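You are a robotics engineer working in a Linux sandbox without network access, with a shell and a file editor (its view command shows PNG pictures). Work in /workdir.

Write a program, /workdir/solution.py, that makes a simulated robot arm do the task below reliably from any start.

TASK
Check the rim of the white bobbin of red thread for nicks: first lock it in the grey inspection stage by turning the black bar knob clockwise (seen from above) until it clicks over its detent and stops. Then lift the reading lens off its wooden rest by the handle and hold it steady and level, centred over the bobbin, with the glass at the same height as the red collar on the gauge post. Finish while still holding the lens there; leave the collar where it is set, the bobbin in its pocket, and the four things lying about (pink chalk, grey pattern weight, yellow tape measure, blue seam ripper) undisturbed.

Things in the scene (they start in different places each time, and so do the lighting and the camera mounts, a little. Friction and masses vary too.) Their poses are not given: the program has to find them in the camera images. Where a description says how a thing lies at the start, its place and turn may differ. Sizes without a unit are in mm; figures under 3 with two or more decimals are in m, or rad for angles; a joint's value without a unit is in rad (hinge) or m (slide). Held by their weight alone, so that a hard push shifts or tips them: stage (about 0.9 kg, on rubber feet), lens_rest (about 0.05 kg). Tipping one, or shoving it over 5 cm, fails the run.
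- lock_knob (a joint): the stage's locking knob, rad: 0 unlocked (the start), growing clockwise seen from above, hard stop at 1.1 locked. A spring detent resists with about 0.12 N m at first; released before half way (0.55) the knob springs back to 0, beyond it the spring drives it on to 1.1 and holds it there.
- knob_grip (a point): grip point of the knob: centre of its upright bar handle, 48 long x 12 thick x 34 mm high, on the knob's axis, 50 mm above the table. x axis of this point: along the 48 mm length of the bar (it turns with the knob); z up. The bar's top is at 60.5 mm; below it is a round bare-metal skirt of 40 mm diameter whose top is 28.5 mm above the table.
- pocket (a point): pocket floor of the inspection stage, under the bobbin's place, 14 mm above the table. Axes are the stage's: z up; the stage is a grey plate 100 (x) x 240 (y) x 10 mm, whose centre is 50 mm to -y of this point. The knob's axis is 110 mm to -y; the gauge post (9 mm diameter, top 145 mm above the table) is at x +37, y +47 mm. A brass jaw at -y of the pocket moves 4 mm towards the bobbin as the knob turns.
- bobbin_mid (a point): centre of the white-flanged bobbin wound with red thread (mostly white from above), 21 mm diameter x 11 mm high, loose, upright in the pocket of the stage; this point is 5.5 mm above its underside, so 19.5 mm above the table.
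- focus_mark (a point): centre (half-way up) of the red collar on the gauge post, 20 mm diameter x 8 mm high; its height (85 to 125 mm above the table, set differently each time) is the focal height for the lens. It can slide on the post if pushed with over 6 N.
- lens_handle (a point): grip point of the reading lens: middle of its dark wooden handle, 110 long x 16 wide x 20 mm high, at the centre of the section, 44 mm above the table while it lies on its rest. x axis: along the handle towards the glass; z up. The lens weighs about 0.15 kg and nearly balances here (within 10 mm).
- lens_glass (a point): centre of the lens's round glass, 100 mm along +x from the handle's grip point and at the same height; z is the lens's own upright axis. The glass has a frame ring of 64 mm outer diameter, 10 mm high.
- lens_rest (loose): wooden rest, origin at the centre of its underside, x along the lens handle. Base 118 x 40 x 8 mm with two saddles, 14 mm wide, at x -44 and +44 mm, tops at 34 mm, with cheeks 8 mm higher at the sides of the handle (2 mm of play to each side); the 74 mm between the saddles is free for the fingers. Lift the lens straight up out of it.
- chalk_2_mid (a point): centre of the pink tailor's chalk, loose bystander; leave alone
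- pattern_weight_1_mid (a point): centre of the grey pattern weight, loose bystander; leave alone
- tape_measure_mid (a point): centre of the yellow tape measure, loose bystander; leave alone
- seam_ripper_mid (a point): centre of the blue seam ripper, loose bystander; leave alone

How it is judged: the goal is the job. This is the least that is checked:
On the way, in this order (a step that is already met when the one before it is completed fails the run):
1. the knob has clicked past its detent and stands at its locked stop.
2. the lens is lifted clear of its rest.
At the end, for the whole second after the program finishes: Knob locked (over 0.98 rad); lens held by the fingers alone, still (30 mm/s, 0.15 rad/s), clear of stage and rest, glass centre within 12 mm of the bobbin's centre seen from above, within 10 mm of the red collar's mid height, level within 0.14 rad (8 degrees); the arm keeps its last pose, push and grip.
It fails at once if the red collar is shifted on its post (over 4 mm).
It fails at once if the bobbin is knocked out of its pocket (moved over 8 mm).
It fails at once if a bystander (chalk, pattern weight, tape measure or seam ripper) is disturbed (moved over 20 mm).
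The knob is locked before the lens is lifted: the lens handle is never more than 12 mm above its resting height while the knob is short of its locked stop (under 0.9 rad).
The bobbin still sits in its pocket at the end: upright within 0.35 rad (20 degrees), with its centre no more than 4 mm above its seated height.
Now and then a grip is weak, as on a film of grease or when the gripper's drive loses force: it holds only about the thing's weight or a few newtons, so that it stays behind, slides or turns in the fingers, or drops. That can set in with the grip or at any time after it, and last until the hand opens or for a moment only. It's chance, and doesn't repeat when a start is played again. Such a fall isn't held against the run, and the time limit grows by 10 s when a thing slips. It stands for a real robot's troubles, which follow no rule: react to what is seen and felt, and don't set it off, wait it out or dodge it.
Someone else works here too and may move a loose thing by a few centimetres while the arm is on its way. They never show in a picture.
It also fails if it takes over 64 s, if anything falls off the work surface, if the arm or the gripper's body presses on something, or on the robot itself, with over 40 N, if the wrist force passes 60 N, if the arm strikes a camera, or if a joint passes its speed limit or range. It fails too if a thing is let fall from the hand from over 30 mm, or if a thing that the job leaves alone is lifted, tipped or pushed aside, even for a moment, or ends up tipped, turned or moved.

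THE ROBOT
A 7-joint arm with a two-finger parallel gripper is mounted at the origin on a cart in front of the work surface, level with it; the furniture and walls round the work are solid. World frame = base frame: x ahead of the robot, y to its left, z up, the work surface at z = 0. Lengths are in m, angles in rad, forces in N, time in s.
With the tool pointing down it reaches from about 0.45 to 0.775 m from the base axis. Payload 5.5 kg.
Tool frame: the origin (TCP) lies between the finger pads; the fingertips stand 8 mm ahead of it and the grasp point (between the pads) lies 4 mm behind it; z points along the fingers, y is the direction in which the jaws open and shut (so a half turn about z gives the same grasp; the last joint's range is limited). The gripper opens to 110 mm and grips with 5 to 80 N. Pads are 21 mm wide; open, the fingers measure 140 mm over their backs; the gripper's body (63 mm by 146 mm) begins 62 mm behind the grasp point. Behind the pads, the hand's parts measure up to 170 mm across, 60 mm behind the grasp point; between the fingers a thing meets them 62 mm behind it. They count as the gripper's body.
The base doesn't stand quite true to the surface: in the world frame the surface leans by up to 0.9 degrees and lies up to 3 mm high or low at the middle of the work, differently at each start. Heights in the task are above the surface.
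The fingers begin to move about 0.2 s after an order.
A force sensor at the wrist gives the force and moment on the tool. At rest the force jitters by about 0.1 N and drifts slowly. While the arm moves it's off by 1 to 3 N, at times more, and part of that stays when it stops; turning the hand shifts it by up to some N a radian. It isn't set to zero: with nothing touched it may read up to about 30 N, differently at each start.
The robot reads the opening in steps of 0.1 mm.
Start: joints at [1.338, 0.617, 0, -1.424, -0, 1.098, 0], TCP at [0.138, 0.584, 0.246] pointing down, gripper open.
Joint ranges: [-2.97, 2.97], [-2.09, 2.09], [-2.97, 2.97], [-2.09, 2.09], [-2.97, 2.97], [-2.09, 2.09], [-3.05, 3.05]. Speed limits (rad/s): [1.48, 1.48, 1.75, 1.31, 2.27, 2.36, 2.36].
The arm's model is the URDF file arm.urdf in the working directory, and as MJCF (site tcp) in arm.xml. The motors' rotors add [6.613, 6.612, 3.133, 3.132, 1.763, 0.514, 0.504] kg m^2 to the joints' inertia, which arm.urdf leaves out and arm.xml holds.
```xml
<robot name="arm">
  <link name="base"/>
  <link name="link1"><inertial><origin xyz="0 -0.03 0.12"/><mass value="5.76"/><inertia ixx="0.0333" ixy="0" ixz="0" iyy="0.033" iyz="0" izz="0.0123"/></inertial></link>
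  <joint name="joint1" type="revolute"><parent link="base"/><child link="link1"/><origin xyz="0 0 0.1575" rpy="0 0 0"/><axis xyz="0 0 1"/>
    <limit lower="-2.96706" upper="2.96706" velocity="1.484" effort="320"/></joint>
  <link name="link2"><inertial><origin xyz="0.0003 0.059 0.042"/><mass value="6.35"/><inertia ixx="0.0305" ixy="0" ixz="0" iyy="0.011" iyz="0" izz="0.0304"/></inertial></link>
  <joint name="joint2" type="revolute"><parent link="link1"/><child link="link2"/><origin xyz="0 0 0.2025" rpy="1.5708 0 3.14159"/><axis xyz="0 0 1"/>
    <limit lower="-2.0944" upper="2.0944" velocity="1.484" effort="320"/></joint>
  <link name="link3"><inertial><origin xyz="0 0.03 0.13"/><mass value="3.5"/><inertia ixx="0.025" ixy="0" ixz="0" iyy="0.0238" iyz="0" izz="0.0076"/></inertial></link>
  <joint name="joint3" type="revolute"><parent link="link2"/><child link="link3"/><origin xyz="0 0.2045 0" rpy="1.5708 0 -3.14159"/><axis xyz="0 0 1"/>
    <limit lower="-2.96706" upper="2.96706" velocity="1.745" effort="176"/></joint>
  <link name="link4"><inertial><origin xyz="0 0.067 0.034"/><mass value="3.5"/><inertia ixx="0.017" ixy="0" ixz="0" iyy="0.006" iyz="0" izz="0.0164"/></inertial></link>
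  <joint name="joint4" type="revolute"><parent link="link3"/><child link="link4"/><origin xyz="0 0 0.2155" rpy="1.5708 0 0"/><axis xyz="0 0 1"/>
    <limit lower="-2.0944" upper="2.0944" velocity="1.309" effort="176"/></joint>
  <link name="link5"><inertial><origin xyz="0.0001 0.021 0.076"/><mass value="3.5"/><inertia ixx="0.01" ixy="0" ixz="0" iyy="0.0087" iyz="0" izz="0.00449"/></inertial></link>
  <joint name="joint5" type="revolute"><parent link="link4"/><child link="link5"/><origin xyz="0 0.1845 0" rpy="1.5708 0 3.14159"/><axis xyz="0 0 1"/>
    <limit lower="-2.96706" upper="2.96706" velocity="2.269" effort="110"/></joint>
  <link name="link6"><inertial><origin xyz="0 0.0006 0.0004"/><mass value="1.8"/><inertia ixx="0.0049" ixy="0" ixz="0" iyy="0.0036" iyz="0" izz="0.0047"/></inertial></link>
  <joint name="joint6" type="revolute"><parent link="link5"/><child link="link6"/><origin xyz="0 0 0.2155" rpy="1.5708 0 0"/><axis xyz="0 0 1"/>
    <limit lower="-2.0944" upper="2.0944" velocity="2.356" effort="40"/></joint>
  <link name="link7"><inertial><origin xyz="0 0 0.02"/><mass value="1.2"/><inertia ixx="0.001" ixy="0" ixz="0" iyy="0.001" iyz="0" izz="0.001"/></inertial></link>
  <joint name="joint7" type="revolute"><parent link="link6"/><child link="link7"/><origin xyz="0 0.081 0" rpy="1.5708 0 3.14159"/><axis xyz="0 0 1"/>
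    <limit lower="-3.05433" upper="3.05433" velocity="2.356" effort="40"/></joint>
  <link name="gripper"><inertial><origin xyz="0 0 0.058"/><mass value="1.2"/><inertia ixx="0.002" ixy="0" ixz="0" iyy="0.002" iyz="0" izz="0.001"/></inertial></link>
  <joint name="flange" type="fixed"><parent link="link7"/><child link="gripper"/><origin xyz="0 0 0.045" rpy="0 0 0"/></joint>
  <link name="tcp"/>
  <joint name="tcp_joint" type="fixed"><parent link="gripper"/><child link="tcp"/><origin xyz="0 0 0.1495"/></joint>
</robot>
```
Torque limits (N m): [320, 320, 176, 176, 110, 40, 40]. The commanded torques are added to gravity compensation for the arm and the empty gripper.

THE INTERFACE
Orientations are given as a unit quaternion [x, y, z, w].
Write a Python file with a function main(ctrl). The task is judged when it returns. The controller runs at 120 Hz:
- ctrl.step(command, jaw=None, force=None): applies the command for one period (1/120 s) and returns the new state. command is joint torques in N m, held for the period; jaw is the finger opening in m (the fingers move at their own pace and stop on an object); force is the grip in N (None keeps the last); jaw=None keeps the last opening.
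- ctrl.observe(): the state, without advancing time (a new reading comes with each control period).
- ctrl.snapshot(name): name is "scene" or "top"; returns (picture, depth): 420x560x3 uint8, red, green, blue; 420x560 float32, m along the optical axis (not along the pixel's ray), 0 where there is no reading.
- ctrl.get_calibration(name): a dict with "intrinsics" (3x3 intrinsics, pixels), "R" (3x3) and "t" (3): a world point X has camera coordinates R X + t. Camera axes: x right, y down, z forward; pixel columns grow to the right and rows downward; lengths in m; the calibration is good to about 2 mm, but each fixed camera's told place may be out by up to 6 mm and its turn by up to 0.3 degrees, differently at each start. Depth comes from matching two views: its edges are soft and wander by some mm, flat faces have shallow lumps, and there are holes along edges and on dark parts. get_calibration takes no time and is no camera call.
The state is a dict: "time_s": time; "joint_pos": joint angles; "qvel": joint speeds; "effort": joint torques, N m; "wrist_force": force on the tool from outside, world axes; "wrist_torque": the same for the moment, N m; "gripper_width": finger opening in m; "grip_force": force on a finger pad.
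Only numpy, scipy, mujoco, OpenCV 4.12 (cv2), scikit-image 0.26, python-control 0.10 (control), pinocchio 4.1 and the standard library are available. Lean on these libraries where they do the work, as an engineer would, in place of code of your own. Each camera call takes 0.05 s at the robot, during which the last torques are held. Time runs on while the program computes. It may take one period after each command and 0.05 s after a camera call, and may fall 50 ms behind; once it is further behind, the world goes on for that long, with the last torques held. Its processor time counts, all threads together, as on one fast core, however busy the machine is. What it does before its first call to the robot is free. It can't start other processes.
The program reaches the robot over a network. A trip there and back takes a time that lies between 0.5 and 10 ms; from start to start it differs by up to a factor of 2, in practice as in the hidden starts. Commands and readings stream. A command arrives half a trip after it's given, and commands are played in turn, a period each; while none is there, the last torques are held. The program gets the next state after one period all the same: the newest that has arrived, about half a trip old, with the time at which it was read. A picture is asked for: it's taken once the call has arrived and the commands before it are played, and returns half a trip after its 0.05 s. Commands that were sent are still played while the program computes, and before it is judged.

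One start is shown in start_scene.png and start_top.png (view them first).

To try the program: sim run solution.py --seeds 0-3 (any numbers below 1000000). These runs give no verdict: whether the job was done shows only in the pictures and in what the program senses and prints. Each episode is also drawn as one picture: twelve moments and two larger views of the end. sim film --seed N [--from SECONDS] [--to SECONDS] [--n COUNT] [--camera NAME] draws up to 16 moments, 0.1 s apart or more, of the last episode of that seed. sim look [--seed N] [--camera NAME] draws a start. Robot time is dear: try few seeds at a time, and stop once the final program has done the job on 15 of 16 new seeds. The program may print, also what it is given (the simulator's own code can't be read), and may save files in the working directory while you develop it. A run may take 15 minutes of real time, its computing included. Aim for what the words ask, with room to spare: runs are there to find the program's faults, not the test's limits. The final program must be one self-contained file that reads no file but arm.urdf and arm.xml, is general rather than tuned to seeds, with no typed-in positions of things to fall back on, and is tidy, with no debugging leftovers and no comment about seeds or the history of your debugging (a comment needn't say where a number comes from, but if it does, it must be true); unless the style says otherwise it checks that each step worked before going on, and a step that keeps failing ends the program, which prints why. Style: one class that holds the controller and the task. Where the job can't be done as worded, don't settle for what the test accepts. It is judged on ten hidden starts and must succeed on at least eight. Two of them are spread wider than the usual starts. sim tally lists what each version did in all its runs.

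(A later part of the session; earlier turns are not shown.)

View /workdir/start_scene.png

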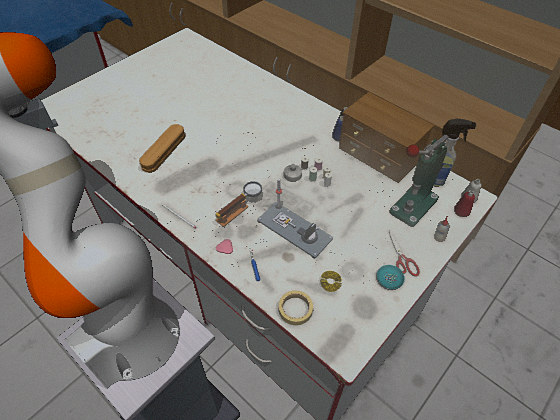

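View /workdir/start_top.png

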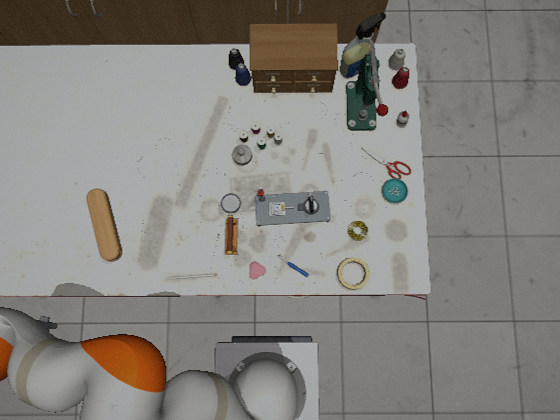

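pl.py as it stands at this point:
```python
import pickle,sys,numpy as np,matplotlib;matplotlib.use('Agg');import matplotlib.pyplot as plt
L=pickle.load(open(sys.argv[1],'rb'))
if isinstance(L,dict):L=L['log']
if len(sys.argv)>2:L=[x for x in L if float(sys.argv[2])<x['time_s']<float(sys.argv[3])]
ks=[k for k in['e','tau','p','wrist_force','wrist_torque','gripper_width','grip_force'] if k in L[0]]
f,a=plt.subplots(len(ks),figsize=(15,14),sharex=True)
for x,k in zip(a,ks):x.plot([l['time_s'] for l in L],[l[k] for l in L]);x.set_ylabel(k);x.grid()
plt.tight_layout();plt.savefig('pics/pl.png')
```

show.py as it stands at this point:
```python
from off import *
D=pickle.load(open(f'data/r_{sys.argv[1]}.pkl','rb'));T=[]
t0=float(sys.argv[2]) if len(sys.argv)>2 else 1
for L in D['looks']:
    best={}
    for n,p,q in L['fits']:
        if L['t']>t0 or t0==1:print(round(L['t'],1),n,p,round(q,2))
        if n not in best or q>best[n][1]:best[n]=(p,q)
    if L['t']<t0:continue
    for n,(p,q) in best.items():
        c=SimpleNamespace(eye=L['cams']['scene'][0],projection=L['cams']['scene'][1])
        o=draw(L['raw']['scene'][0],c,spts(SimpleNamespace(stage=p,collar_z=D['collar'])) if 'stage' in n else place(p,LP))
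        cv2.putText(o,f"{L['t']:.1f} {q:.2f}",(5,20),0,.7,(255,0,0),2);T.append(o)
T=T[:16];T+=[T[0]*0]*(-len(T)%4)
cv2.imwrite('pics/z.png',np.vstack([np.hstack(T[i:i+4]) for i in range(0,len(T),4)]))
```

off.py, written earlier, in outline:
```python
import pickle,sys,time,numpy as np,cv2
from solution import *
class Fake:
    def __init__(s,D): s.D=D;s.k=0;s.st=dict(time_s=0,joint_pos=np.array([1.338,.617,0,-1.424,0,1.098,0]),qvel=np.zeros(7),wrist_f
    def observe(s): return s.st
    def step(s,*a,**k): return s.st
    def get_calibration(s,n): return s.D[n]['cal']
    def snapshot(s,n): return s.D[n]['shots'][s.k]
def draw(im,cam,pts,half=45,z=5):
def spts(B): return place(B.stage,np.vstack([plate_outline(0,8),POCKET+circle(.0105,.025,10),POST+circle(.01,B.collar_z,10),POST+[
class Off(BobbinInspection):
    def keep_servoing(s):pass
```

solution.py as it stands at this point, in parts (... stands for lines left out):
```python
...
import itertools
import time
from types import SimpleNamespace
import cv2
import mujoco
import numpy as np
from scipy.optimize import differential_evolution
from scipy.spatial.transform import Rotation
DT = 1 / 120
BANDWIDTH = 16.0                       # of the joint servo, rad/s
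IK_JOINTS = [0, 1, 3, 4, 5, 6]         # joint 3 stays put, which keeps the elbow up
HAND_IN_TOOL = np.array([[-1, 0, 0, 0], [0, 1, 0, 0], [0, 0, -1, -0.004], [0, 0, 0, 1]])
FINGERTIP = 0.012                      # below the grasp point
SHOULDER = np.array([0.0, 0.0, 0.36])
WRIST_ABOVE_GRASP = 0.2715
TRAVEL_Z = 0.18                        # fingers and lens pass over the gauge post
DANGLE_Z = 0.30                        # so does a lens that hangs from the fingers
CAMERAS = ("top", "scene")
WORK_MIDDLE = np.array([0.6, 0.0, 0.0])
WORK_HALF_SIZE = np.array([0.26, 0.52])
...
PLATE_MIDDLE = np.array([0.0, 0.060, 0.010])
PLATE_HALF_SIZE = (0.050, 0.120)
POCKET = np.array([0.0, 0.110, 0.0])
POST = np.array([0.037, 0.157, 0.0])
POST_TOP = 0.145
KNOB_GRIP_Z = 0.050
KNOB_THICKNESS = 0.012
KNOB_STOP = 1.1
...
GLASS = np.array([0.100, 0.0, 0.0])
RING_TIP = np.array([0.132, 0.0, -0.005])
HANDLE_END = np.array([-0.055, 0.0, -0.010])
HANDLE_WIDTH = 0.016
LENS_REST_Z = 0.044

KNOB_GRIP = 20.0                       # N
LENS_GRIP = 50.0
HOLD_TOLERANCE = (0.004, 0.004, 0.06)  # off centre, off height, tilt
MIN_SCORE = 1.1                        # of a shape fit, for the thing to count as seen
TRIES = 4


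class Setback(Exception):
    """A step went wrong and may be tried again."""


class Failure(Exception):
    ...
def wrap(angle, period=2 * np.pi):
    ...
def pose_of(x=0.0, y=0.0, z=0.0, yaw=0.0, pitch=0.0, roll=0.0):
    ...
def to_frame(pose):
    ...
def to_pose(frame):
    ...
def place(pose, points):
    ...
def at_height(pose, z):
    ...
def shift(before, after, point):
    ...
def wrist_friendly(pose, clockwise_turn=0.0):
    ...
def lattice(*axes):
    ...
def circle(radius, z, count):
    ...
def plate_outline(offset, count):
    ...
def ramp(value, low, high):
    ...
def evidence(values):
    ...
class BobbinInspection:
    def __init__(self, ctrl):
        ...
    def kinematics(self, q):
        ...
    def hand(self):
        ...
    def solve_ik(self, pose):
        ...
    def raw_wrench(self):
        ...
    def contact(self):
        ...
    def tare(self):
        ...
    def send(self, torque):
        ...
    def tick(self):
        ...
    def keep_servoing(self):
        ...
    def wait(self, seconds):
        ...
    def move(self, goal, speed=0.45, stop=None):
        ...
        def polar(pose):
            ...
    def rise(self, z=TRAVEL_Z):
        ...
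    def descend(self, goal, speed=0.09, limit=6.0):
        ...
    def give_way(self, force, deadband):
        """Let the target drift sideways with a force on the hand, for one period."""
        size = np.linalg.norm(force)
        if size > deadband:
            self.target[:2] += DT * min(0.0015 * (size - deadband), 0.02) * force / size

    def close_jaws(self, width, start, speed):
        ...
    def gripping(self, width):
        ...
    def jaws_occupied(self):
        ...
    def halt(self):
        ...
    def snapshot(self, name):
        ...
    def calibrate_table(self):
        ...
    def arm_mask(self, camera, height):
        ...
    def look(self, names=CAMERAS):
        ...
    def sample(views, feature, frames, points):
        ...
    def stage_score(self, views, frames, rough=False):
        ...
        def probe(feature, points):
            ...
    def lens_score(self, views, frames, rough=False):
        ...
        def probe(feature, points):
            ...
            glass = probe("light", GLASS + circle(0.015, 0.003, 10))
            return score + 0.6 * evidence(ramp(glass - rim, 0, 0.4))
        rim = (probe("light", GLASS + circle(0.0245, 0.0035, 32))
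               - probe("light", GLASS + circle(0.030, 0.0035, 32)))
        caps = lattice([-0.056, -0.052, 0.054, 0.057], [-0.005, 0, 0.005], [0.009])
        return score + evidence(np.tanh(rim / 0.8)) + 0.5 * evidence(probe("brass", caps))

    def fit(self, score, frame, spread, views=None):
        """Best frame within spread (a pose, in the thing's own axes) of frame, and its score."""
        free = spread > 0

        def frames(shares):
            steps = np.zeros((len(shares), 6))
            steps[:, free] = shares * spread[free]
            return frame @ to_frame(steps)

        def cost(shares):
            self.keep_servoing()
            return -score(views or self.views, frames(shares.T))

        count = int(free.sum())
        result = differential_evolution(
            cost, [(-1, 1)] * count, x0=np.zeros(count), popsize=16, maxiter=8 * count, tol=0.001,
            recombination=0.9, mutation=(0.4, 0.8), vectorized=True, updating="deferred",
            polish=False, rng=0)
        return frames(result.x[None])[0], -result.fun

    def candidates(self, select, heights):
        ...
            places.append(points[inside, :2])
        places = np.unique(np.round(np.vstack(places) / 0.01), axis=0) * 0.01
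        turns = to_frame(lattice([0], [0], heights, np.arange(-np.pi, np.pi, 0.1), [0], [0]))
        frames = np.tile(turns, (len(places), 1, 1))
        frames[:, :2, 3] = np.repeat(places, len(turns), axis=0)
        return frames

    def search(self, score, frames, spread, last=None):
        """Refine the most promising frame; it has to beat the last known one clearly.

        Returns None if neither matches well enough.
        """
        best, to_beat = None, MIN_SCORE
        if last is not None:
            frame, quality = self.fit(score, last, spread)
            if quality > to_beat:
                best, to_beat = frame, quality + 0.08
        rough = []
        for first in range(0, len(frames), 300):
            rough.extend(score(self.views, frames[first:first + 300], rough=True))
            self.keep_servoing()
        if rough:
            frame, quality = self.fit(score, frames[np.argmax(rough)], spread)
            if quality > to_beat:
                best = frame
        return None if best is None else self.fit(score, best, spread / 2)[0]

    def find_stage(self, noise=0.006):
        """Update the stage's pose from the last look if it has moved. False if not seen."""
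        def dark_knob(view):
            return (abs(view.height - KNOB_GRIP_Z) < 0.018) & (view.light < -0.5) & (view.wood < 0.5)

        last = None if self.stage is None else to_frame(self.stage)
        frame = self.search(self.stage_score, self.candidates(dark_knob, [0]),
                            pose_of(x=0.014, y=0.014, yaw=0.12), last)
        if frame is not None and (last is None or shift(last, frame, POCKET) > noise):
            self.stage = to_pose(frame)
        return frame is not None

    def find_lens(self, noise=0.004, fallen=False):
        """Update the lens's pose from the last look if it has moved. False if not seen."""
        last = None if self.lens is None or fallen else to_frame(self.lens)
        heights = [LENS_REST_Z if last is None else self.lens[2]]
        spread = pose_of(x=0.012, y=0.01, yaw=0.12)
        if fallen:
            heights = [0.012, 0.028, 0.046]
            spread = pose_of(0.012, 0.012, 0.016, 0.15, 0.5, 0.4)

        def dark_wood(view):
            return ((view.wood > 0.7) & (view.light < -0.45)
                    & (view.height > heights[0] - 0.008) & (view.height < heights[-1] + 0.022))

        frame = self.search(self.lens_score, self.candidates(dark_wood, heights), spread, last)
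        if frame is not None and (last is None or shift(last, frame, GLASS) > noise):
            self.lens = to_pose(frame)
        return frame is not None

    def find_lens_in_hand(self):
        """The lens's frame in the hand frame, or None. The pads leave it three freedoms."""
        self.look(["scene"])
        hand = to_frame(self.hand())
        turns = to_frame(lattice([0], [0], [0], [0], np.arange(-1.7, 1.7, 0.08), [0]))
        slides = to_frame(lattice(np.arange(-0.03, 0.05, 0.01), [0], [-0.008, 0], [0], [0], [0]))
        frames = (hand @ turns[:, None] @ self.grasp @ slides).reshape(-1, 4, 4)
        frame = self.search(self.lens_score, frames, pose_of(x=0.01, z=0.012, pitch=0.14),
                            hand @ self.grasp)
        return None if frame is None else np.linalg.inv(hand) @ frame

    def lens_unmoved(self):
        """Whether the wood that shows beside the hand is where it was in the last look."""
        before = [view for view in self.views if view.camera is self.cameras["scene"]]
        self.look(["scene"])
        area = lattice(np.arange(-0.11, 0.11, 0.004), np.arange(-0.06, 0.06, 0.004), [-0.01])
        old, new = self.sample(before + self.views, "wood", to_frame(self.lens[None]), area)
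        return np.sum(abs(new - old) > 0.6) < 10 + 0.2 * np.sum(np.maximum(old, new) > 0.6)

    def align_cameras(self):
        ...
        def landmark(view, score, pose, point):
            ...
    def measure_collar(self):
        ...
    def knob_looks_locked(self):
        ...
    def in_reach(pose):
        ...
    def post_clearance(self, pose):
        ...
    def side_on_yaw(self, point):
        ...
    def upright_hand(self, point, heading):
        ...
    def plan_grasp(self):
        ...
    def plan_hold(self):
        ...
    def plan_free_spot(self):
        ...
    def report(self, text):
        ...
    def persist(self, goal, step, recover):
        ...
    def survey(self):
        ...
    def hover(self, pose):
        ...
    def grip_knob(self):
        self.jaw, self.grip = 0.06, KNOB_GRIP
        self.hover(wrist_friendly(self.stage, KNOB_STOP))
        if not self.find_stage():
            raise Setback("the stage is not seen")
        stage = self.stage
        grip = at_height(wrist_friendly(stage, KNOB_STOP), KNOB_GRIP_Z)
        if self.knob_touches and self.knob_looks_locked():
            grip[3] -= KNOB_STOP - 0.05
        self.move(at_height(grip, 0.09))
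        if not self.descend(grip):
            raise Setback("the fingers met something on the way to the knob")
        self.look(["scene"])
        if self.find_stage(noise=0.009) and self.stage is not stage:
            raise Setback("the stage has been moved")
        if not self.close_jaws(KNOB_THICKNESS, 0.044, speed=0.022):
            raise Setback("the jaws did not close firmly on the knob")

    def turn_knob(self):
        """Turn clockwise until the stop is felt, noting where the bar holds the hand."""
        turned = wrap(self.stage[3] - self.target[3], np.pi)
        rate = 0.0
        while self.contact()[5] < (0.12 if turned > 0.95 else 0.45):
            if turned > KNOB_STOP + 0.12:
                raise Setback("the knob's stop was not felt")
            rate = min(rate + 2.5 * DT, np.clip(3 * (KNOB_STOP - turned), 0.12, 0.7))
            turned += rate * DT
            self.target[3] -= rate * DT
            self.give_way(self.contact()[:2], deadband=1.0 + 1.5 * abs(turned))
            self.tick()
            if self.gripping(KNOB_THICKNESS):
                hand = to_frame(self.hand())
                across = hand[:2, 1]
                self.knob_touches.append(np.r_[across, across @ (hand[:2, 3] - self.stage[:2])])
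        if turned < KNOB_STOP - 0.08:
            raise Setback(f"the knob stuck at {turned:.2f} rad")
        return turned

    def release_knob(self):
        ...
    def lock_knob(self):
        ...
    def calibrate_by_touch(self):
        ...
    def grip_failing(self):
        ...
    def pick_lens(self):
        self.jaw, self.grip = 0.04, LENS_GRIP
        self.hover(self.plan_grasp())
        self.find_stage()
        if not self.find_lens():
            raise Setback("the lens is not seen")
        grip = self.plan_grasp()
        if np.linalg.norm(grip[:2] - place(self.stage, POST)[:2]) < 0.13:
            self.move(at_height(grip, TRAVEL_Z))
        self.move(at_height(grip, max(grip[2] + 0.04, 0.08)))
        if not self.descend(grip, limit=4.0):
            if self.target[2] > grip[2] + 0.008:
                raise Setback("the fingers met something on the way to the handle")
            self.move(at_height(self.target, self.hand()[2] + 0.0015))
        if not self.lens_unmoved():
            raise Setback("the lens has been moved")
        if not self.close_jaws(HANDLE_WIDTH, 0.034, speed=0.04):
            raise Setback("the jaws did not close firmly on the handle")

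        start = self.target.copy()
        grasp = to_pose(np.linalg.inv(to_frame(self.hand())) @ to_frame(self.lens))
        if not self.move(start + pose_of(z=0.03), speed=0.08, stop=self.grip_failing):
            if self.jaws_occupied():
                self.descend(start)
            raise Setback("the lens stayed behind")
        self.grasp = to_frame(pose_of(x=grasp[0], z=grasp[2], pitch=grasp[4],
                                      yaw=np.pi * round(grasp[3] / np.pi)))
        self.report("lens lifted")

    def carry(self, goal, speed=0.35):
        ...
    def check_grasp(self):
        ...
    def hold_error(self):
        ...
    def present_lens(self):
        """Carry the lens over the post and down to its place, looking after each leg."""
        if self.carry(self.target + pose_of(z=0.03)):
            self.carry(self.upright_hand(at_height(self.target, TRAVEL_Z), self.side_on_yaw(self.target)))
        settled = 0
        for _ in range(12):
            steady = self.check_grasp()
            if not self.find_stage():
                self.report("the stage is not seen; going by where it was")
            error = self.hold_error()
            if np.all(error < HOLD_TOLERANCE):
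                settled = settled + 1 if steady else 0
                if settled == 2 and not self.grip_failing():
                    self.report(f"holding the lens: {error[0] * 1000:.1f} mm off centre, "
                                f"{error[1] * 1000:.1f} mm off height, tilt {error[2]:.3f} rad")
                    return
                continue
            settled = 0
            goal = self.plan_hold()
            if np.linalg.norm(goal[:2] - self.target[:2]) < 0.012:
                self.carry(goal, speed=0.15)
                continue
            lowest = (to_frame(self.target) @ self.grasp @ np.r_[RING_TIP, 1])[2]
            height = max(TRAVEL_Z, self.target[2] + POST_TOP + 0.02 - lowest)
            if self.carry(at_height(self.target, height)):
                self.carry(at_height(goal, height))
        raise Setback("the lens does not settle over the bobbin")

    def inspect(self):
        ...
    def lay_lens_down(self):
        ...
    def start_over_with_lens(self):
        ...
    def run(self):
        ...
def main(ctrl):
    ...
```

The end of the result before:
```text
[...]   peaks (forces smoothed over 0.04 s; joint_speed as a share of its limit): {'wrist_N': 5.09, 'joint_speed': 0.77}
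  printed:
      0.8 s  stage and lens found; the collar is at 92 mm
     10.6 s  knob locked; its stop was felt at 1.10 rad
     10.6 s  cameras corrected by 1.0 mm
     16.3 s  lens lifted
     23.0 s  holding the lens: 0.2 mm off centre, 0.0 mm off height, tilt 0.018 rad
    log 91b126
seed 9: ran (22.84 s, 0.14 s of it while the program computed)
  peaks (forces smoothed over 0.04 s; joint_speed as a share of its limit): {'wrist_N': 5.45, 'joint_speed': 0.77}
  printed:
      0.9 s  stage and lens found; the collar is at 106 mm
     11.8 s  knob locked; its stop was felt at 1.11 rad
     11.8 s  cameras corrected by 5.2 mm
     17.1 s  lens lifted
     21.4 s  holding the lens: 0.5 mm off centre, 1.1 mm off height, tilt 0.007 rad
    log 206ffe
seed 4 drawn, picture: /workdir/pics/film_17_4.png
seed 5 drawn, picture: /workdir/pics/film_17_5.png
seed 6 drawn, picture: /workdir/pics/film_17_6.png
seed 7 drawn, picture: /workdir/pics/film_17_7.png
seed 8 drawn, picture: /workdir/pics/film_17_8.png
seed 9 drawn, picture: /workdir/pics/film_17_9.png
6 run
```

```bash
cd /workdir; python3 pl.py data/r_8e4d86.pkl 4 19; python3 show.py 8d3a33 12
```

View /workdir/pics/pl.png

View /workdir/pics/z.png

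View /workdir/pics/film_17_5.png

```text
12.7 stage_score [ 0.4781  0.2151  0.     -0.0821  0.      0.    ] 1.8
12.7 stage_score [ 0.4781  0.2152  0.     -0.0836  0.      0.    ] 1.8
12.7 stage_score [ 0.478   0.2151  0.     -0.0836  0.      0.    ] 1.8
12.7 lens_score [ 0.5674 -0.0444  0.044  -0.141   0.      0.    ] 1.8
12.7 lens_score [ 0.5672 -0.0449  0.044  -0.1376  0.      0.    ] 1.8
12.7 lens_score [ 0.5674 -0.0444  0.044  -0.141   0.      0.    ] 1.8
17.9 lens_score [ 0.5678 -0.0451  0.1821 -0.8635  0.0201 -0.0004] 1.6
17.9 lens_score [ 0.5677 -0.0451  0.1825 -0.8635  0.0269 -0.0004] 1.6
17.9 lens_score [ 0.5678 -0.0451  0.1821 -0.8635  0.0201 -0.0004] 1.6
17.9 stage_score [ 0.4781  0.2157  0.     -0.0859  0.      0.    ] 1.99
17.9 stage_score [ 0.4782  0.2157  0.     -0.0859  0.      0.    ] 1.99
17.9 stage_score [ 0.4781  0.2157  0.     -0.0861  0.      0.    ] 1.99
20.9 lens_score [ 0.4013  0.3778  0.1739 -0.559  -0.0816 -0.0002] 1.73
20.9 lens_score [ 0.4013  0.3778  0.1735 -0.559  -0.0884 -0.0002] 1.73
20.9 lens_score [ 0.4013  0.3778  0.1736 -0.559  -0.0847 -0.0002] 1.73
20.9 stage_score [ 0.478   0.2154  0.     -0.0843  0.      0.    ] 1.93
20.9 stage_score [ 0.4779  0.2155  0.     -0.0846  0.      0.    ] 1.93
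20.9 stage_score [ 0.478   0.2155  0.     -0.084   0.      0.    ] 1.93
22.0 lens_score [ 0.4023  0.3775  0.1079 -0.5584  0.0325  0.0005] 1.72
22.0 lens_score [ 0.4023  0.3775  0.1079 -0.5584  0.0319  0.0005] 1.72
22.0 lens_score [ 0.4023  0.3775  0.1077 -0.5584  0.0315  0.0005] 1.72
22.0 stage_score [ 0.4778  0.2154  0.     -0.0803  0.      0.    ] 1.88
22.0 stage_score [ 0.4778  0.2154  0.     -0.0799  0.      0.    ] 1.88
22.0 stage_score [ 0.4778  0.2154  0.     -0.0801  0.      0.    ] 1.88
22.4 lens_score [ 0.4023  0.3774  0.1085 -0.5588  0.0435  0.0001] 1.73
22.4 lens_score [ 0.4023  0.3773  0.1083 -0.5588  0.0392  0.0001] 1.73
22.4 lens_score [ 0.4023  0.3774  0.1085 -0.5588  0.0435  0.0001] 1.73
22.4 stage_score [ 0.478   0.215   0.     -0.0775  0.      0.    ] 1.86
22.4 stage_score [ 0.478   0.215   0.     -0.0766  0.      0.    ] 1.86
22.4 stage_score [ 0.4778  0.2151  0.     -0.0781  0.      0.    ] 1.86
```

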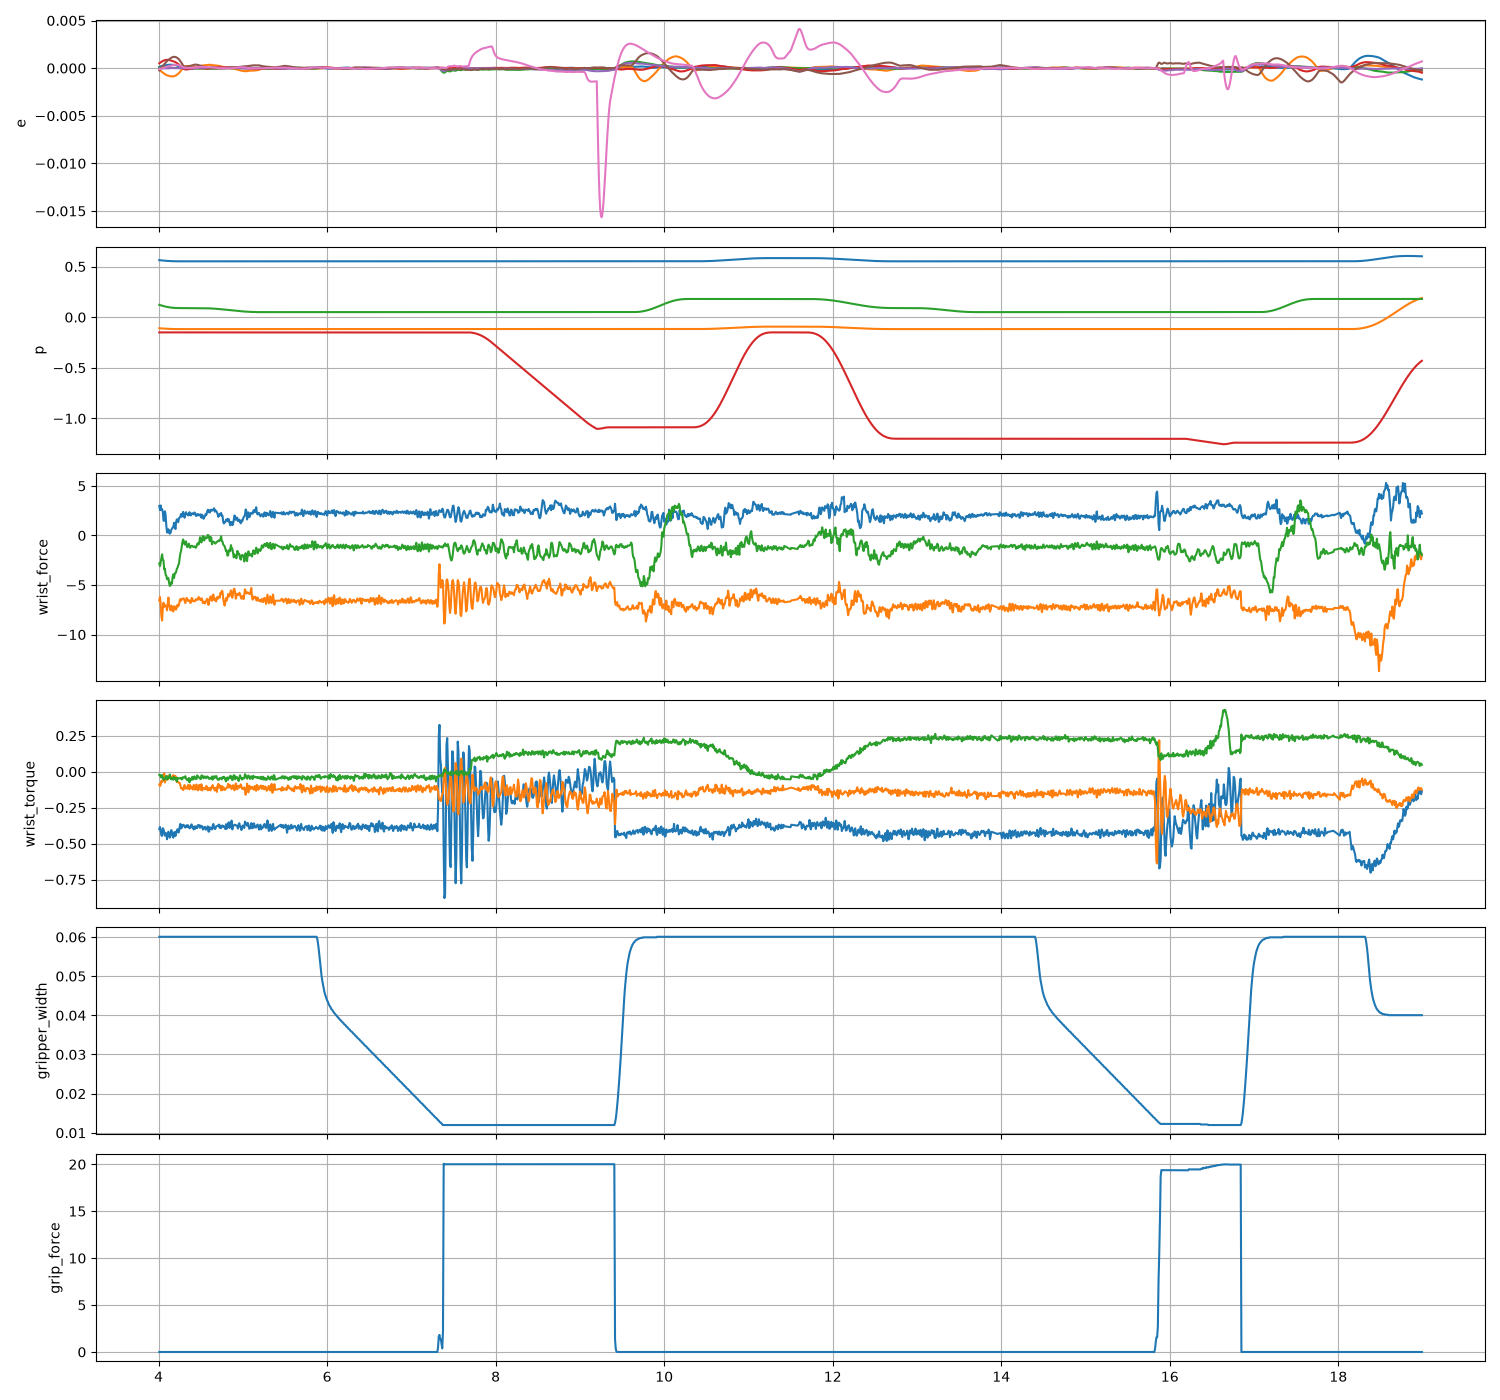

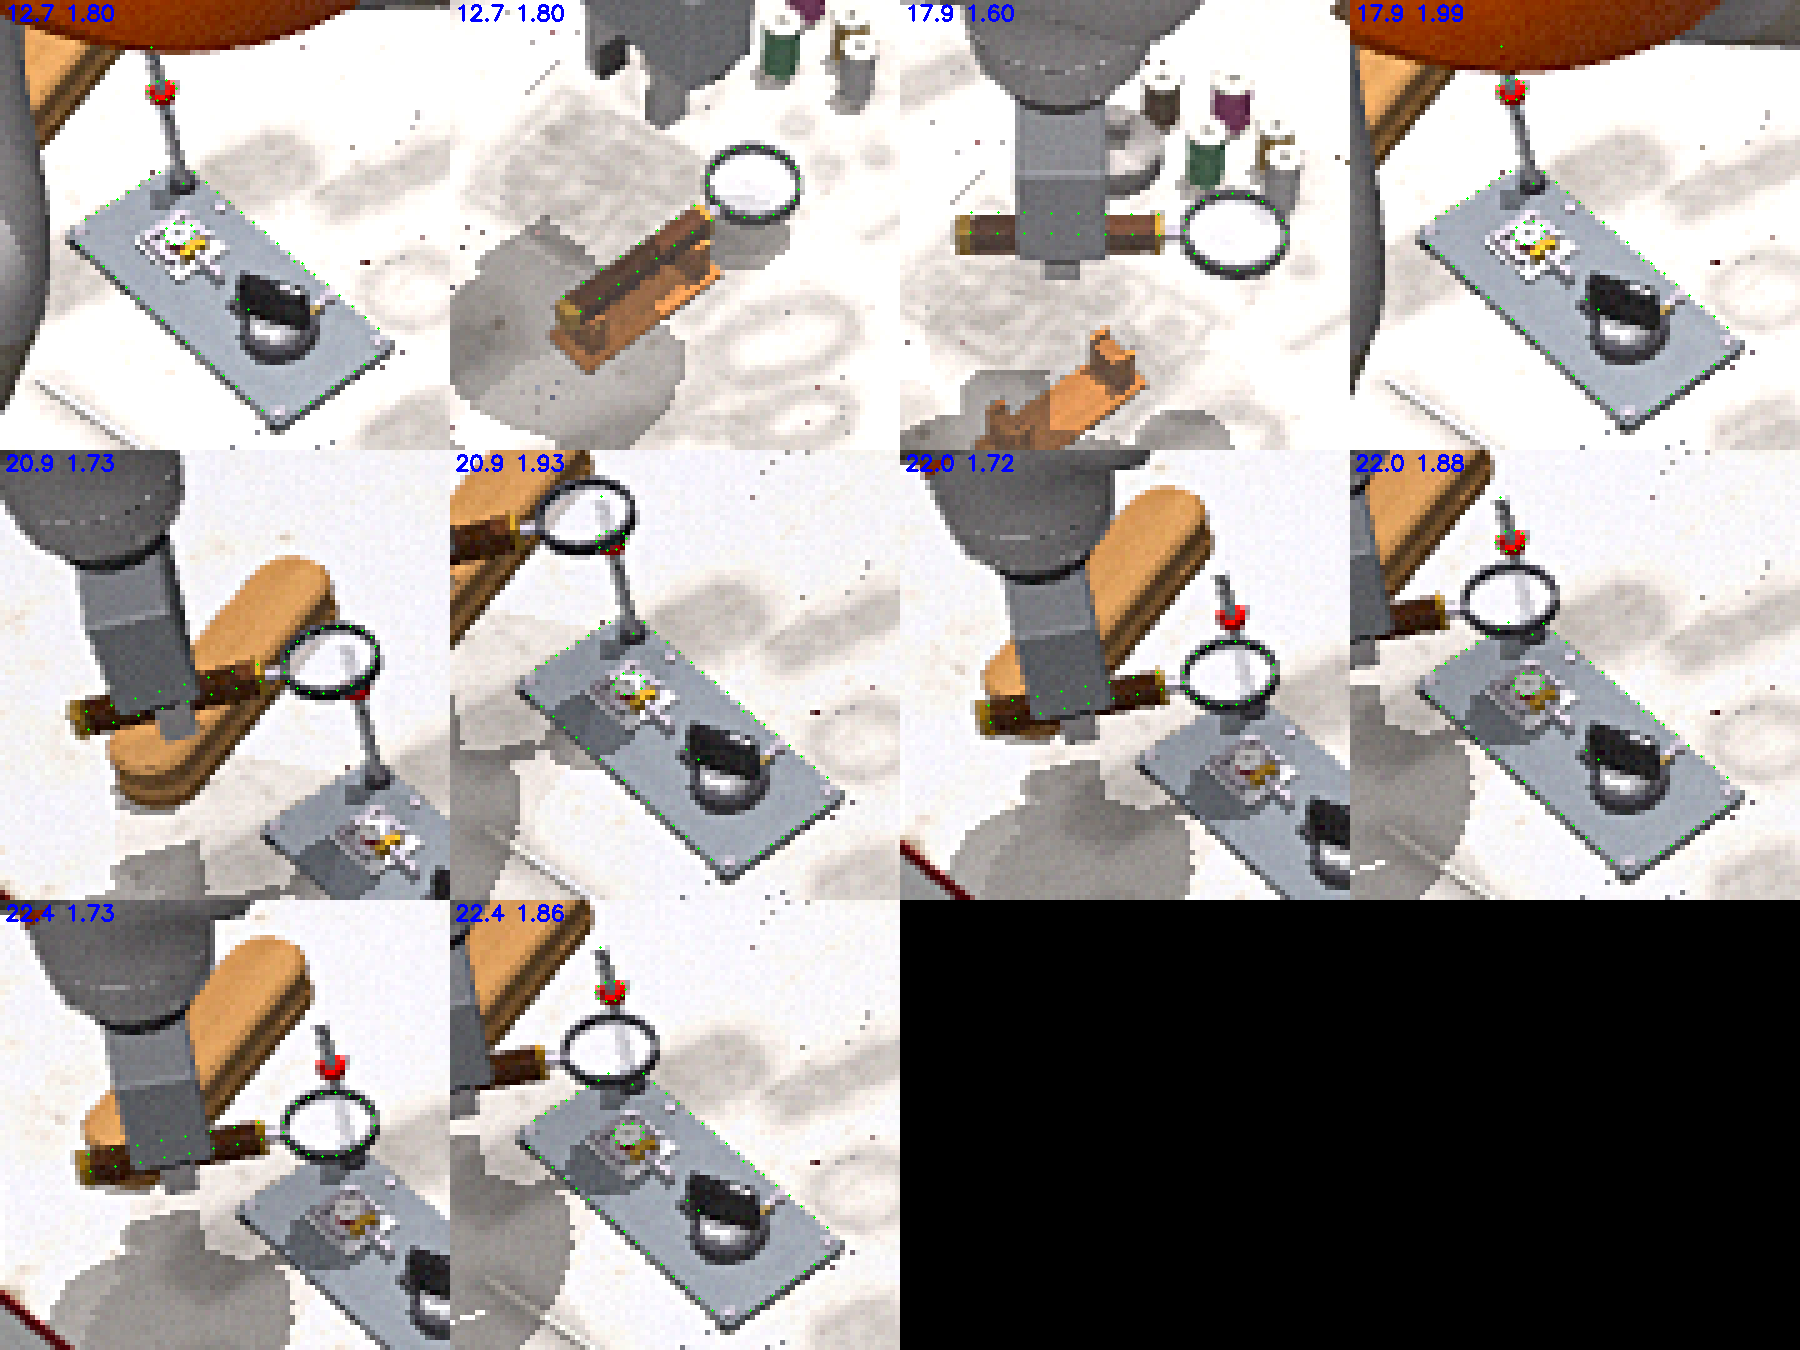

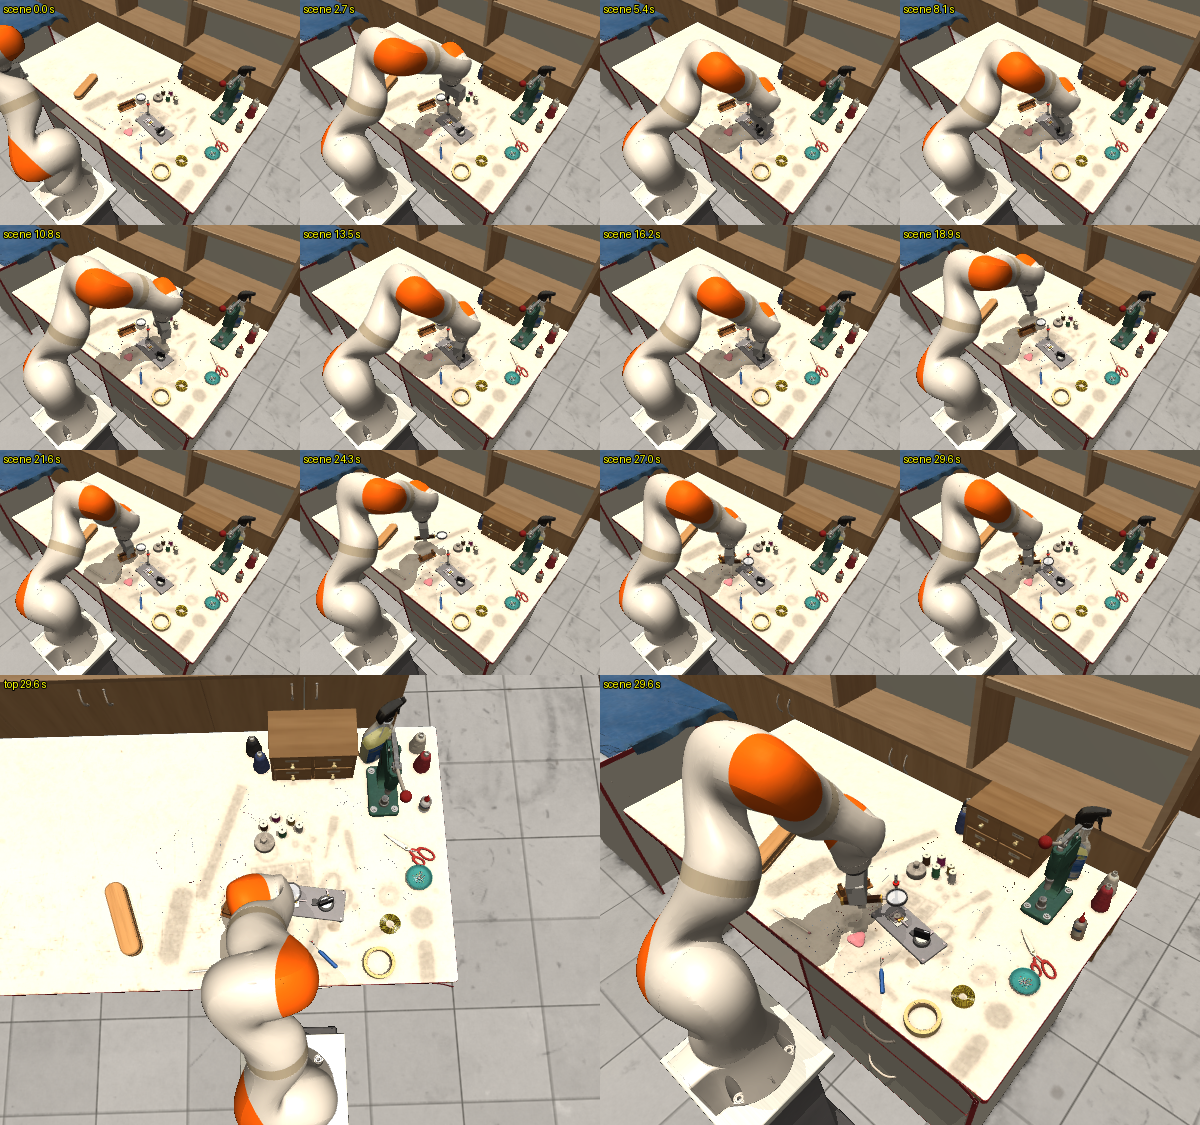

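```bash
cd /workdir; python3 - <<'E'
s=open('solution.py').read()
def rep(a,b):
    global s
    assert a in s,a
    s=s.replace(a,b)
rep('''            self.target[:2] += DT * min(0.0015 * (size - deadband), 0.02) * force / size
''','''            self.target[:2] += DT * min(0.002 * (size - deadband), 0.02) * force / size
            self.q_ref = self.solve_ik(self.target)    # not fed forward, as that would ring
''')
rep('''        rate = 0.0
        while self.contact()[5] < (0.12 if turned > 0.95 else 0.45):
''','''        rate, trend = 0.0, self.contact()[5]
        # The moment's zero wanders as the hand turns; the stop is a sharp rise above the trend.
        while self.contact()[5] - trend < (0.13 if turned > 0.95 else 0.4):
            trend += (self.contact()[5] - trend) * DT / 0.4
''')
rep('''            self.target[3] -= rate * DT
            self.give_way(self.contact()[:2], deadband=1.0 + 1.5 * abs(turned))
''','''            self.give_way(self.contact()[:2], deadband=1.0 + 1.5 * abs(turned))
            self.target[3] -= rate * DT
''')
rep('''    def fit(self''','''    def held_lens_score(self, views, frames, rough=False):
        """The lens's score plus the outline of its dark handle, seen side-on in mid air."""
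        along = [-0.05, -0.046, -0.042, -0.038, 0.038, 0.042, 0.046, 0.05]
        inside, outside = (self.sample(views, "light", frames, lattice(along, [0], [-z, z]))
                           for z in (0.0135, 0.0205))
        return self.lens_score(views, frames, rough) + 0.5 * evidence(np.tanh(outside - inside))

    def fit(self''')
a=s.index("        turns = to_frame(lattice([0], [0], [0], [0], np.arange(-1.7");b=s.index("    def lens_unmoved")
s=s[:a]+'''        last = hand @ self.grasp
        turns = to_frame(lattice([0], [0], [0], [0], np.arange(-1.7, 1.7, 0.08), [0]))
        slides = to_frame(lattice(np.arange(-0.03, 0.05, 0.01), [0], [-0.008, 0], [0], [0], [0]))
        frames = (hand @ turns[:, None] @ self.grasp @ slides).reshape(-1, 4, 4)
        frame = self.search(self.held_lens_score, frames, pose_of(x=0.01, z=0.012, pitch=0.14), last)
        if frame is None:
            return None
        if frame[:3, 0] @ last[:3, 0] > np.cos(0.05):      # a turn this small is only noise
            glass = frame[:3] @ np.r_[GLASS, 1]
            frame[:3] = np.c_[last[:3, :3], glass - last[:3, :3] @ GLASS]
        return np.linalg.inv(hand) @ frame

'''+s[b:]
rep('''    def find_lens(self''','''    def track_stage(self):
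        """Follow the stage while the hand is near it; from afar the elbow may hide it."""
        if np.linalg.norm(place(self.stage, POCKET)[:2] - self.target[:2]) < 0.22:
            if not self.find_stage():
                self.report("the stage is not seen; going by where it last was")

    def find_lens(self''')
rep('''            if not self.find_stage():
                self.report("the stage is not seen; going by where it was")
''','''            self.track_stage()
''')
rep('''        self.hover(self.plan_grasp())
        self.find_stage()''','''        self.hover(self.plan_grasp())
        self.track_stage()''')
open('solution.py','w').write(s)
E
cat > rep.py <<'E'
from off import *
import glob,copy
class R(BobbinInspection):
    def keep_servoing(s):pass
    def tick(s):pass
    def snapshot(s,n):return s.L['raw'][n]
    def fit(s,*a,**k):
        r=super().fit(*a,**k);s.F.append(r);return r
def load(D,L):
    B=R(Fake(None));B.L=L;B.state=L['state'];B.table=L['table'];B.stage=L['stage'];B.lens=L['lens'];B.grasp=L['grasp'];B.F=[];B.collar_z=D['collar']
    for n,c in D['cams'].items():
        B.cameras[n]=SimpleNamespace(**c)
        if L['t']>1:B.cameras[n].eye=L['cams'][n][0]
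    return B
if __name__=='__main__':
  for f in sorted(glob.glob('data/r_*.pkl')):
    D=pickle.load(open(f,'rb'));o=[]
    for L in D['looks']:
        if L['grasp'] is None:continue
        B=load(D,L);B.grasp=np.eye(4);B.find_lens_in_hand();g=np.linalg.inv(to_frame(B.hand()))@B.F[-1][0]
        p=(g@np.r_[GLASS,1])*1000
        o.append(f"[{p[0]:.0f} {p[2]:.0f} p{to_pose(g)[4]:.3f} q{B.F[-1][1]:.2f}]")
    B=load(D,D['looks'][0]);B.look();B.find_stage();B.find_lens();l0=B.lens;B.find_lens(fallen=True);d=B.lens-l0
    for v in B.views:
        for pts in (spts(B),place(B.lens,LP)):
            p=(pts-v.camera.eye)@v.camera.projection.T;m=np.zeros((420,560),np.uint8);cv2.fillConvexPoly(m,cv2.convexHull(np.int32(p[:,:2]/p[:,2:])),1);m=cv2.dilate(m,np.ones((9,9)))>0
            for k in('height','light','wood','brass','red'):getattr(v,k)[m]=np.nan
    B.F=[];B.stage=None;B.find_stage();B.find_lens(fallen=True)
    print(f[7:13],*o,'false:',[round(x[1],2) for x in B.F],d)
E
OMP_NUM_THREADS=1 python3 rep.py
```

```text
019646 [100 0 p0.000 q1.84] [100 -3 p0.000 q2.10] [101 -3 p0.050 q2.15] false: [np.float64(0.69), np.float64(1.02)] [ 0.0002  0.0011 -0.0028 -0.0155 -0.0387 -0.0322]
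12a4d8 [103 -2 p0.000 q1.91] [103 1 p0.000 q1.72] [103 -0 p0.000 q1.85] [102 0 p0.000 q1.84] false: [np.float64(0.69), np.float64(1.01)] [ 0.0002 -0.0003 -0.0017  0.0021 -0.0176 -0.0259]
148207 [100 -0 p0.000 q1.94] [102 -1 p0.000 q2.13] [102 -1 p0.000 q2.12] false: [np.float64(0.7), np.float64(0.99)] [ 0.0002  0.001  -0.0021 -0.0145 -0.034  -0.0403]
206ffe [101 0 p0.000 q2.19] [101 0 p0.000 q2.20] [100 0 p0.000 q2.08] [100 0 p0.000 q2.04] false: [np.float64(0.91), np.float64(1.08)] [-0.0005  0.0004 -0.0002 -0.0057 -0.0124  0.007 ]
4a45e1 [102 -1 p0.000 q1.84] [102 -2 p0.000 q1.94] [101 -1 p0.000 q1.97] [102 -1 p0.000 q1.99] false: [np.float64(0.64), np.float64(1.09)] [ 0.      0.0003 -0.0014 -0.0071 -0.0173 -0.0617]
8d3a33 [101 0 p0.000 q1.97] [99 1 p0.000 q2.00] [99 1 p0.000 q2.08] [99 0 p0.000 q2.11] false: [np.float64(0.58), np.float64(1.14), np.float64(1.14)] [-0.0003  0.0001 -0.0027 -0.0039 -0.0376 -0.0618]
8e4d86 [101 1 p0.000 q2.12] [102 0 p0.000 q2.22] [102 -1 p0.059 q2.08] [102 -1 p0.058 q2.08] [102 -1 p0.000 q2.18] [102 -1 p0.000 q2.21] false: [np.float64(0.59), np.float64(0.99)] [ 0.0007  0.0005 -0.0038 -0.0063 -0.0403 -0.0425]
91b126 [100 2 p0.000 q1.98] [101 1 p0.000 q1.68] [102 1 p0.000 q1.82] [102 1 p0.000 q1.84] false: [np.float64(0.7), np.float64(1.09)] [-0.0012  0.0001 -0.0014 -0.0024 -0.0317 -0.0356]
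```

```bash
cd /workdir; python3 - <<'E'
s=open('solution.py').read()
def rep(a,b):
    global s
    assert a in s,a
    s=s.replace(a,b)
rep("MIN_SCORE = 1.1                        # of a shape fit, for the thing to count as seen\n","MIN_STAGE_SCORE = 1.05                 # of a shape fit, for the thing to count as seen\nMIN_LENS_SCORE = 1.25\n")
rep("def search(self, score, frames, spread, last=None):","def search(self, score, to_beat, frames, spread, last):")
rep("Returns None if neither matches well enough.","Returns None if neither scores over to_beat.")
rep("best, to_beat = None, MIN_SCORE","best = None")
rep("self.search(self.stage_score, ","self.search(self.stage_score, MIN_STAGE_SCORE, ")
rep("self.search(self.lens_score, self.candidates(dark_wood, heights), spread, last)","self.search(self.lens_score, MIN_LENS_SCORE, self.candidates(dark_wood, heights),\n                            spread, last)")
rep("self.search(self.held_lens_score, frames, pose_of","self.search(self.held_lens_score, MIN_LENS_SCORE, frames,\n                            pose_of")
rep('''        if frame[:3, 0] @ last[:3, 0] > np.cos(0.05):      # a turn this small is only noise
            glass = frame[:3] @ np.r_[GLASS, 1]
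            frame[:3] = np.c_[last[:3, :3], glass - last[:3, :3] @ GLASS]
''','''        # A turn in the pads would swing the glass; without that, a small one is only noise.
        swing = (frame - last)[:3] @ np.r_[GLASS, 1]
        if abs(swing @ last[:3, 2]) < 0.005 and frame[:3, 0] @ last[:3, 0] > np.cos(0.09):
            frame[:3] = np.c_[last[:3, :3], last[:3, 3] + swing]
''')
open('solution.py','w').write(s)
E
cat > inj.sh <<'E'
# usage: inj.sh seed delay duration jaw
(cat solution.py tail.py; cat <<F
def INJECT(s):
    if s.inj is None and s.grasp is not None: s.inj=s.state['time_s']+$2
    if s.inj is not None and 0<s.state['time_s']-s.inj<$3: s.jaw=$4
F
) > inj_$1.py; sim run inj_$1.py --seeds $1
E
bash inj.sh 10 0.3 0.4 0.022; bash inj.sh 11 2.0 0.4 0.022; bash inj.sh 12 4.0 0.4 0.022;  bash inj.sh 13 1.5 0.06 0.0165
```

```text
seed 10: ran (29.47 s, 0.18 s of it while the program computed)
  peaks (forces smoothed over 0.04 s; joint_speed as a share of its limit): {'wrist_N': 5.39, 'joint_speed': 0.78}
  printed:
      0.8 s  stage and lens found; the collar is at 122 mm
     11.1 s  knob locked; its stop was felt at 1.11 rad
     11.1 s  cameras corrected by 6.0 mm
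     17.6 s  lens lifted
     21.8 s  the lens has dropped
     27.5 s  giving up: the lens is nowhere to be seen
    log 51c34a
seed 10 drawn, picture: /workdir/pics/film_18_10.png
1 run
seed 11: ran (54.78 s, 0.33 s of it while the program computed)
  peaks (forces smoothed over 0.04 s; joint_speed as a share of its limit): {'wrist_N': 21.47, 'joint_speed': 0.77}
  printed:
      0.8 s  stage and lens found; the collar is at 86 mm
     11.2 s  knob locked; its stop was felt at 1.11 rad
     11.2 s  cameras corrected by 5.8 mm
     17.4 s  the jaws did not close firmly on the handle
     27.5 s  lens lifted
     31.9 s  the lens has dropped
     42.1 s  the jaws did not close firmly on the handle
     52.7 s  the jaws did not close firmly on the handle
     52.7 s  giving up: could not hold the lens over the bobbin: the jaws did not close firmly on the handle
    log 572cff
seed 11 drawn, picture: /workdir/pics/film_19_11.png
1 run
seed 12: ran (48.69 s, 0.28 s of it while the program computed)
  peaks (forces smoothed over 0.04 s; joint_speed as a share of its limit): {'wrist_N': 17.39, 'joint_speed': 0.78}
  printed:
      0.9 s  stage and lens found; the collar is at 117 mm
     12.0 s  knob locked; its stop was felt at 1.10 rad
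     12.0 s  cameras corrected by 2.1 mm
     18.4 s  the jaws did not close firmly on the handle
     27.0 s  lens lifted
     33.3 s  the lens has dropped
     44.4 s  lens lifted
     47.2 s  holding the lens: 0.7 mm off centre, 0.1 mm off height, tilt 0.000 rad
    log d73a4d
seed 12 drawn, picture: /workdir/pics/film_20_12.png
1 run
seed 13: ran (30.34 s, 0.17 s of it while the program computed)
  peaks (forces smoothed over 0.04 s; joint_speed as a share of its limit): {'wrist_N': 6.67, 'joint_speed': 0.77}
  printed:
      0.8 s  stage and lens found; the collar is at 116 mm
      5.6 s  the stage has been moved
      9.4 s  the stage has been moved
     19.2 s  knob locked; its stop was felt at 1.10 rad
     19.2 s  cameras corrected by 2.3 mm
     24.4 s  lens lifted
     28.9 s  holding the lens: 0.2 mm off centre, 0.2 mm off height, tilt 0.000 rad
    log 72c6fc
seed 13 drawn, picture: /workdir/pics/film_21_13.png
1 run
```

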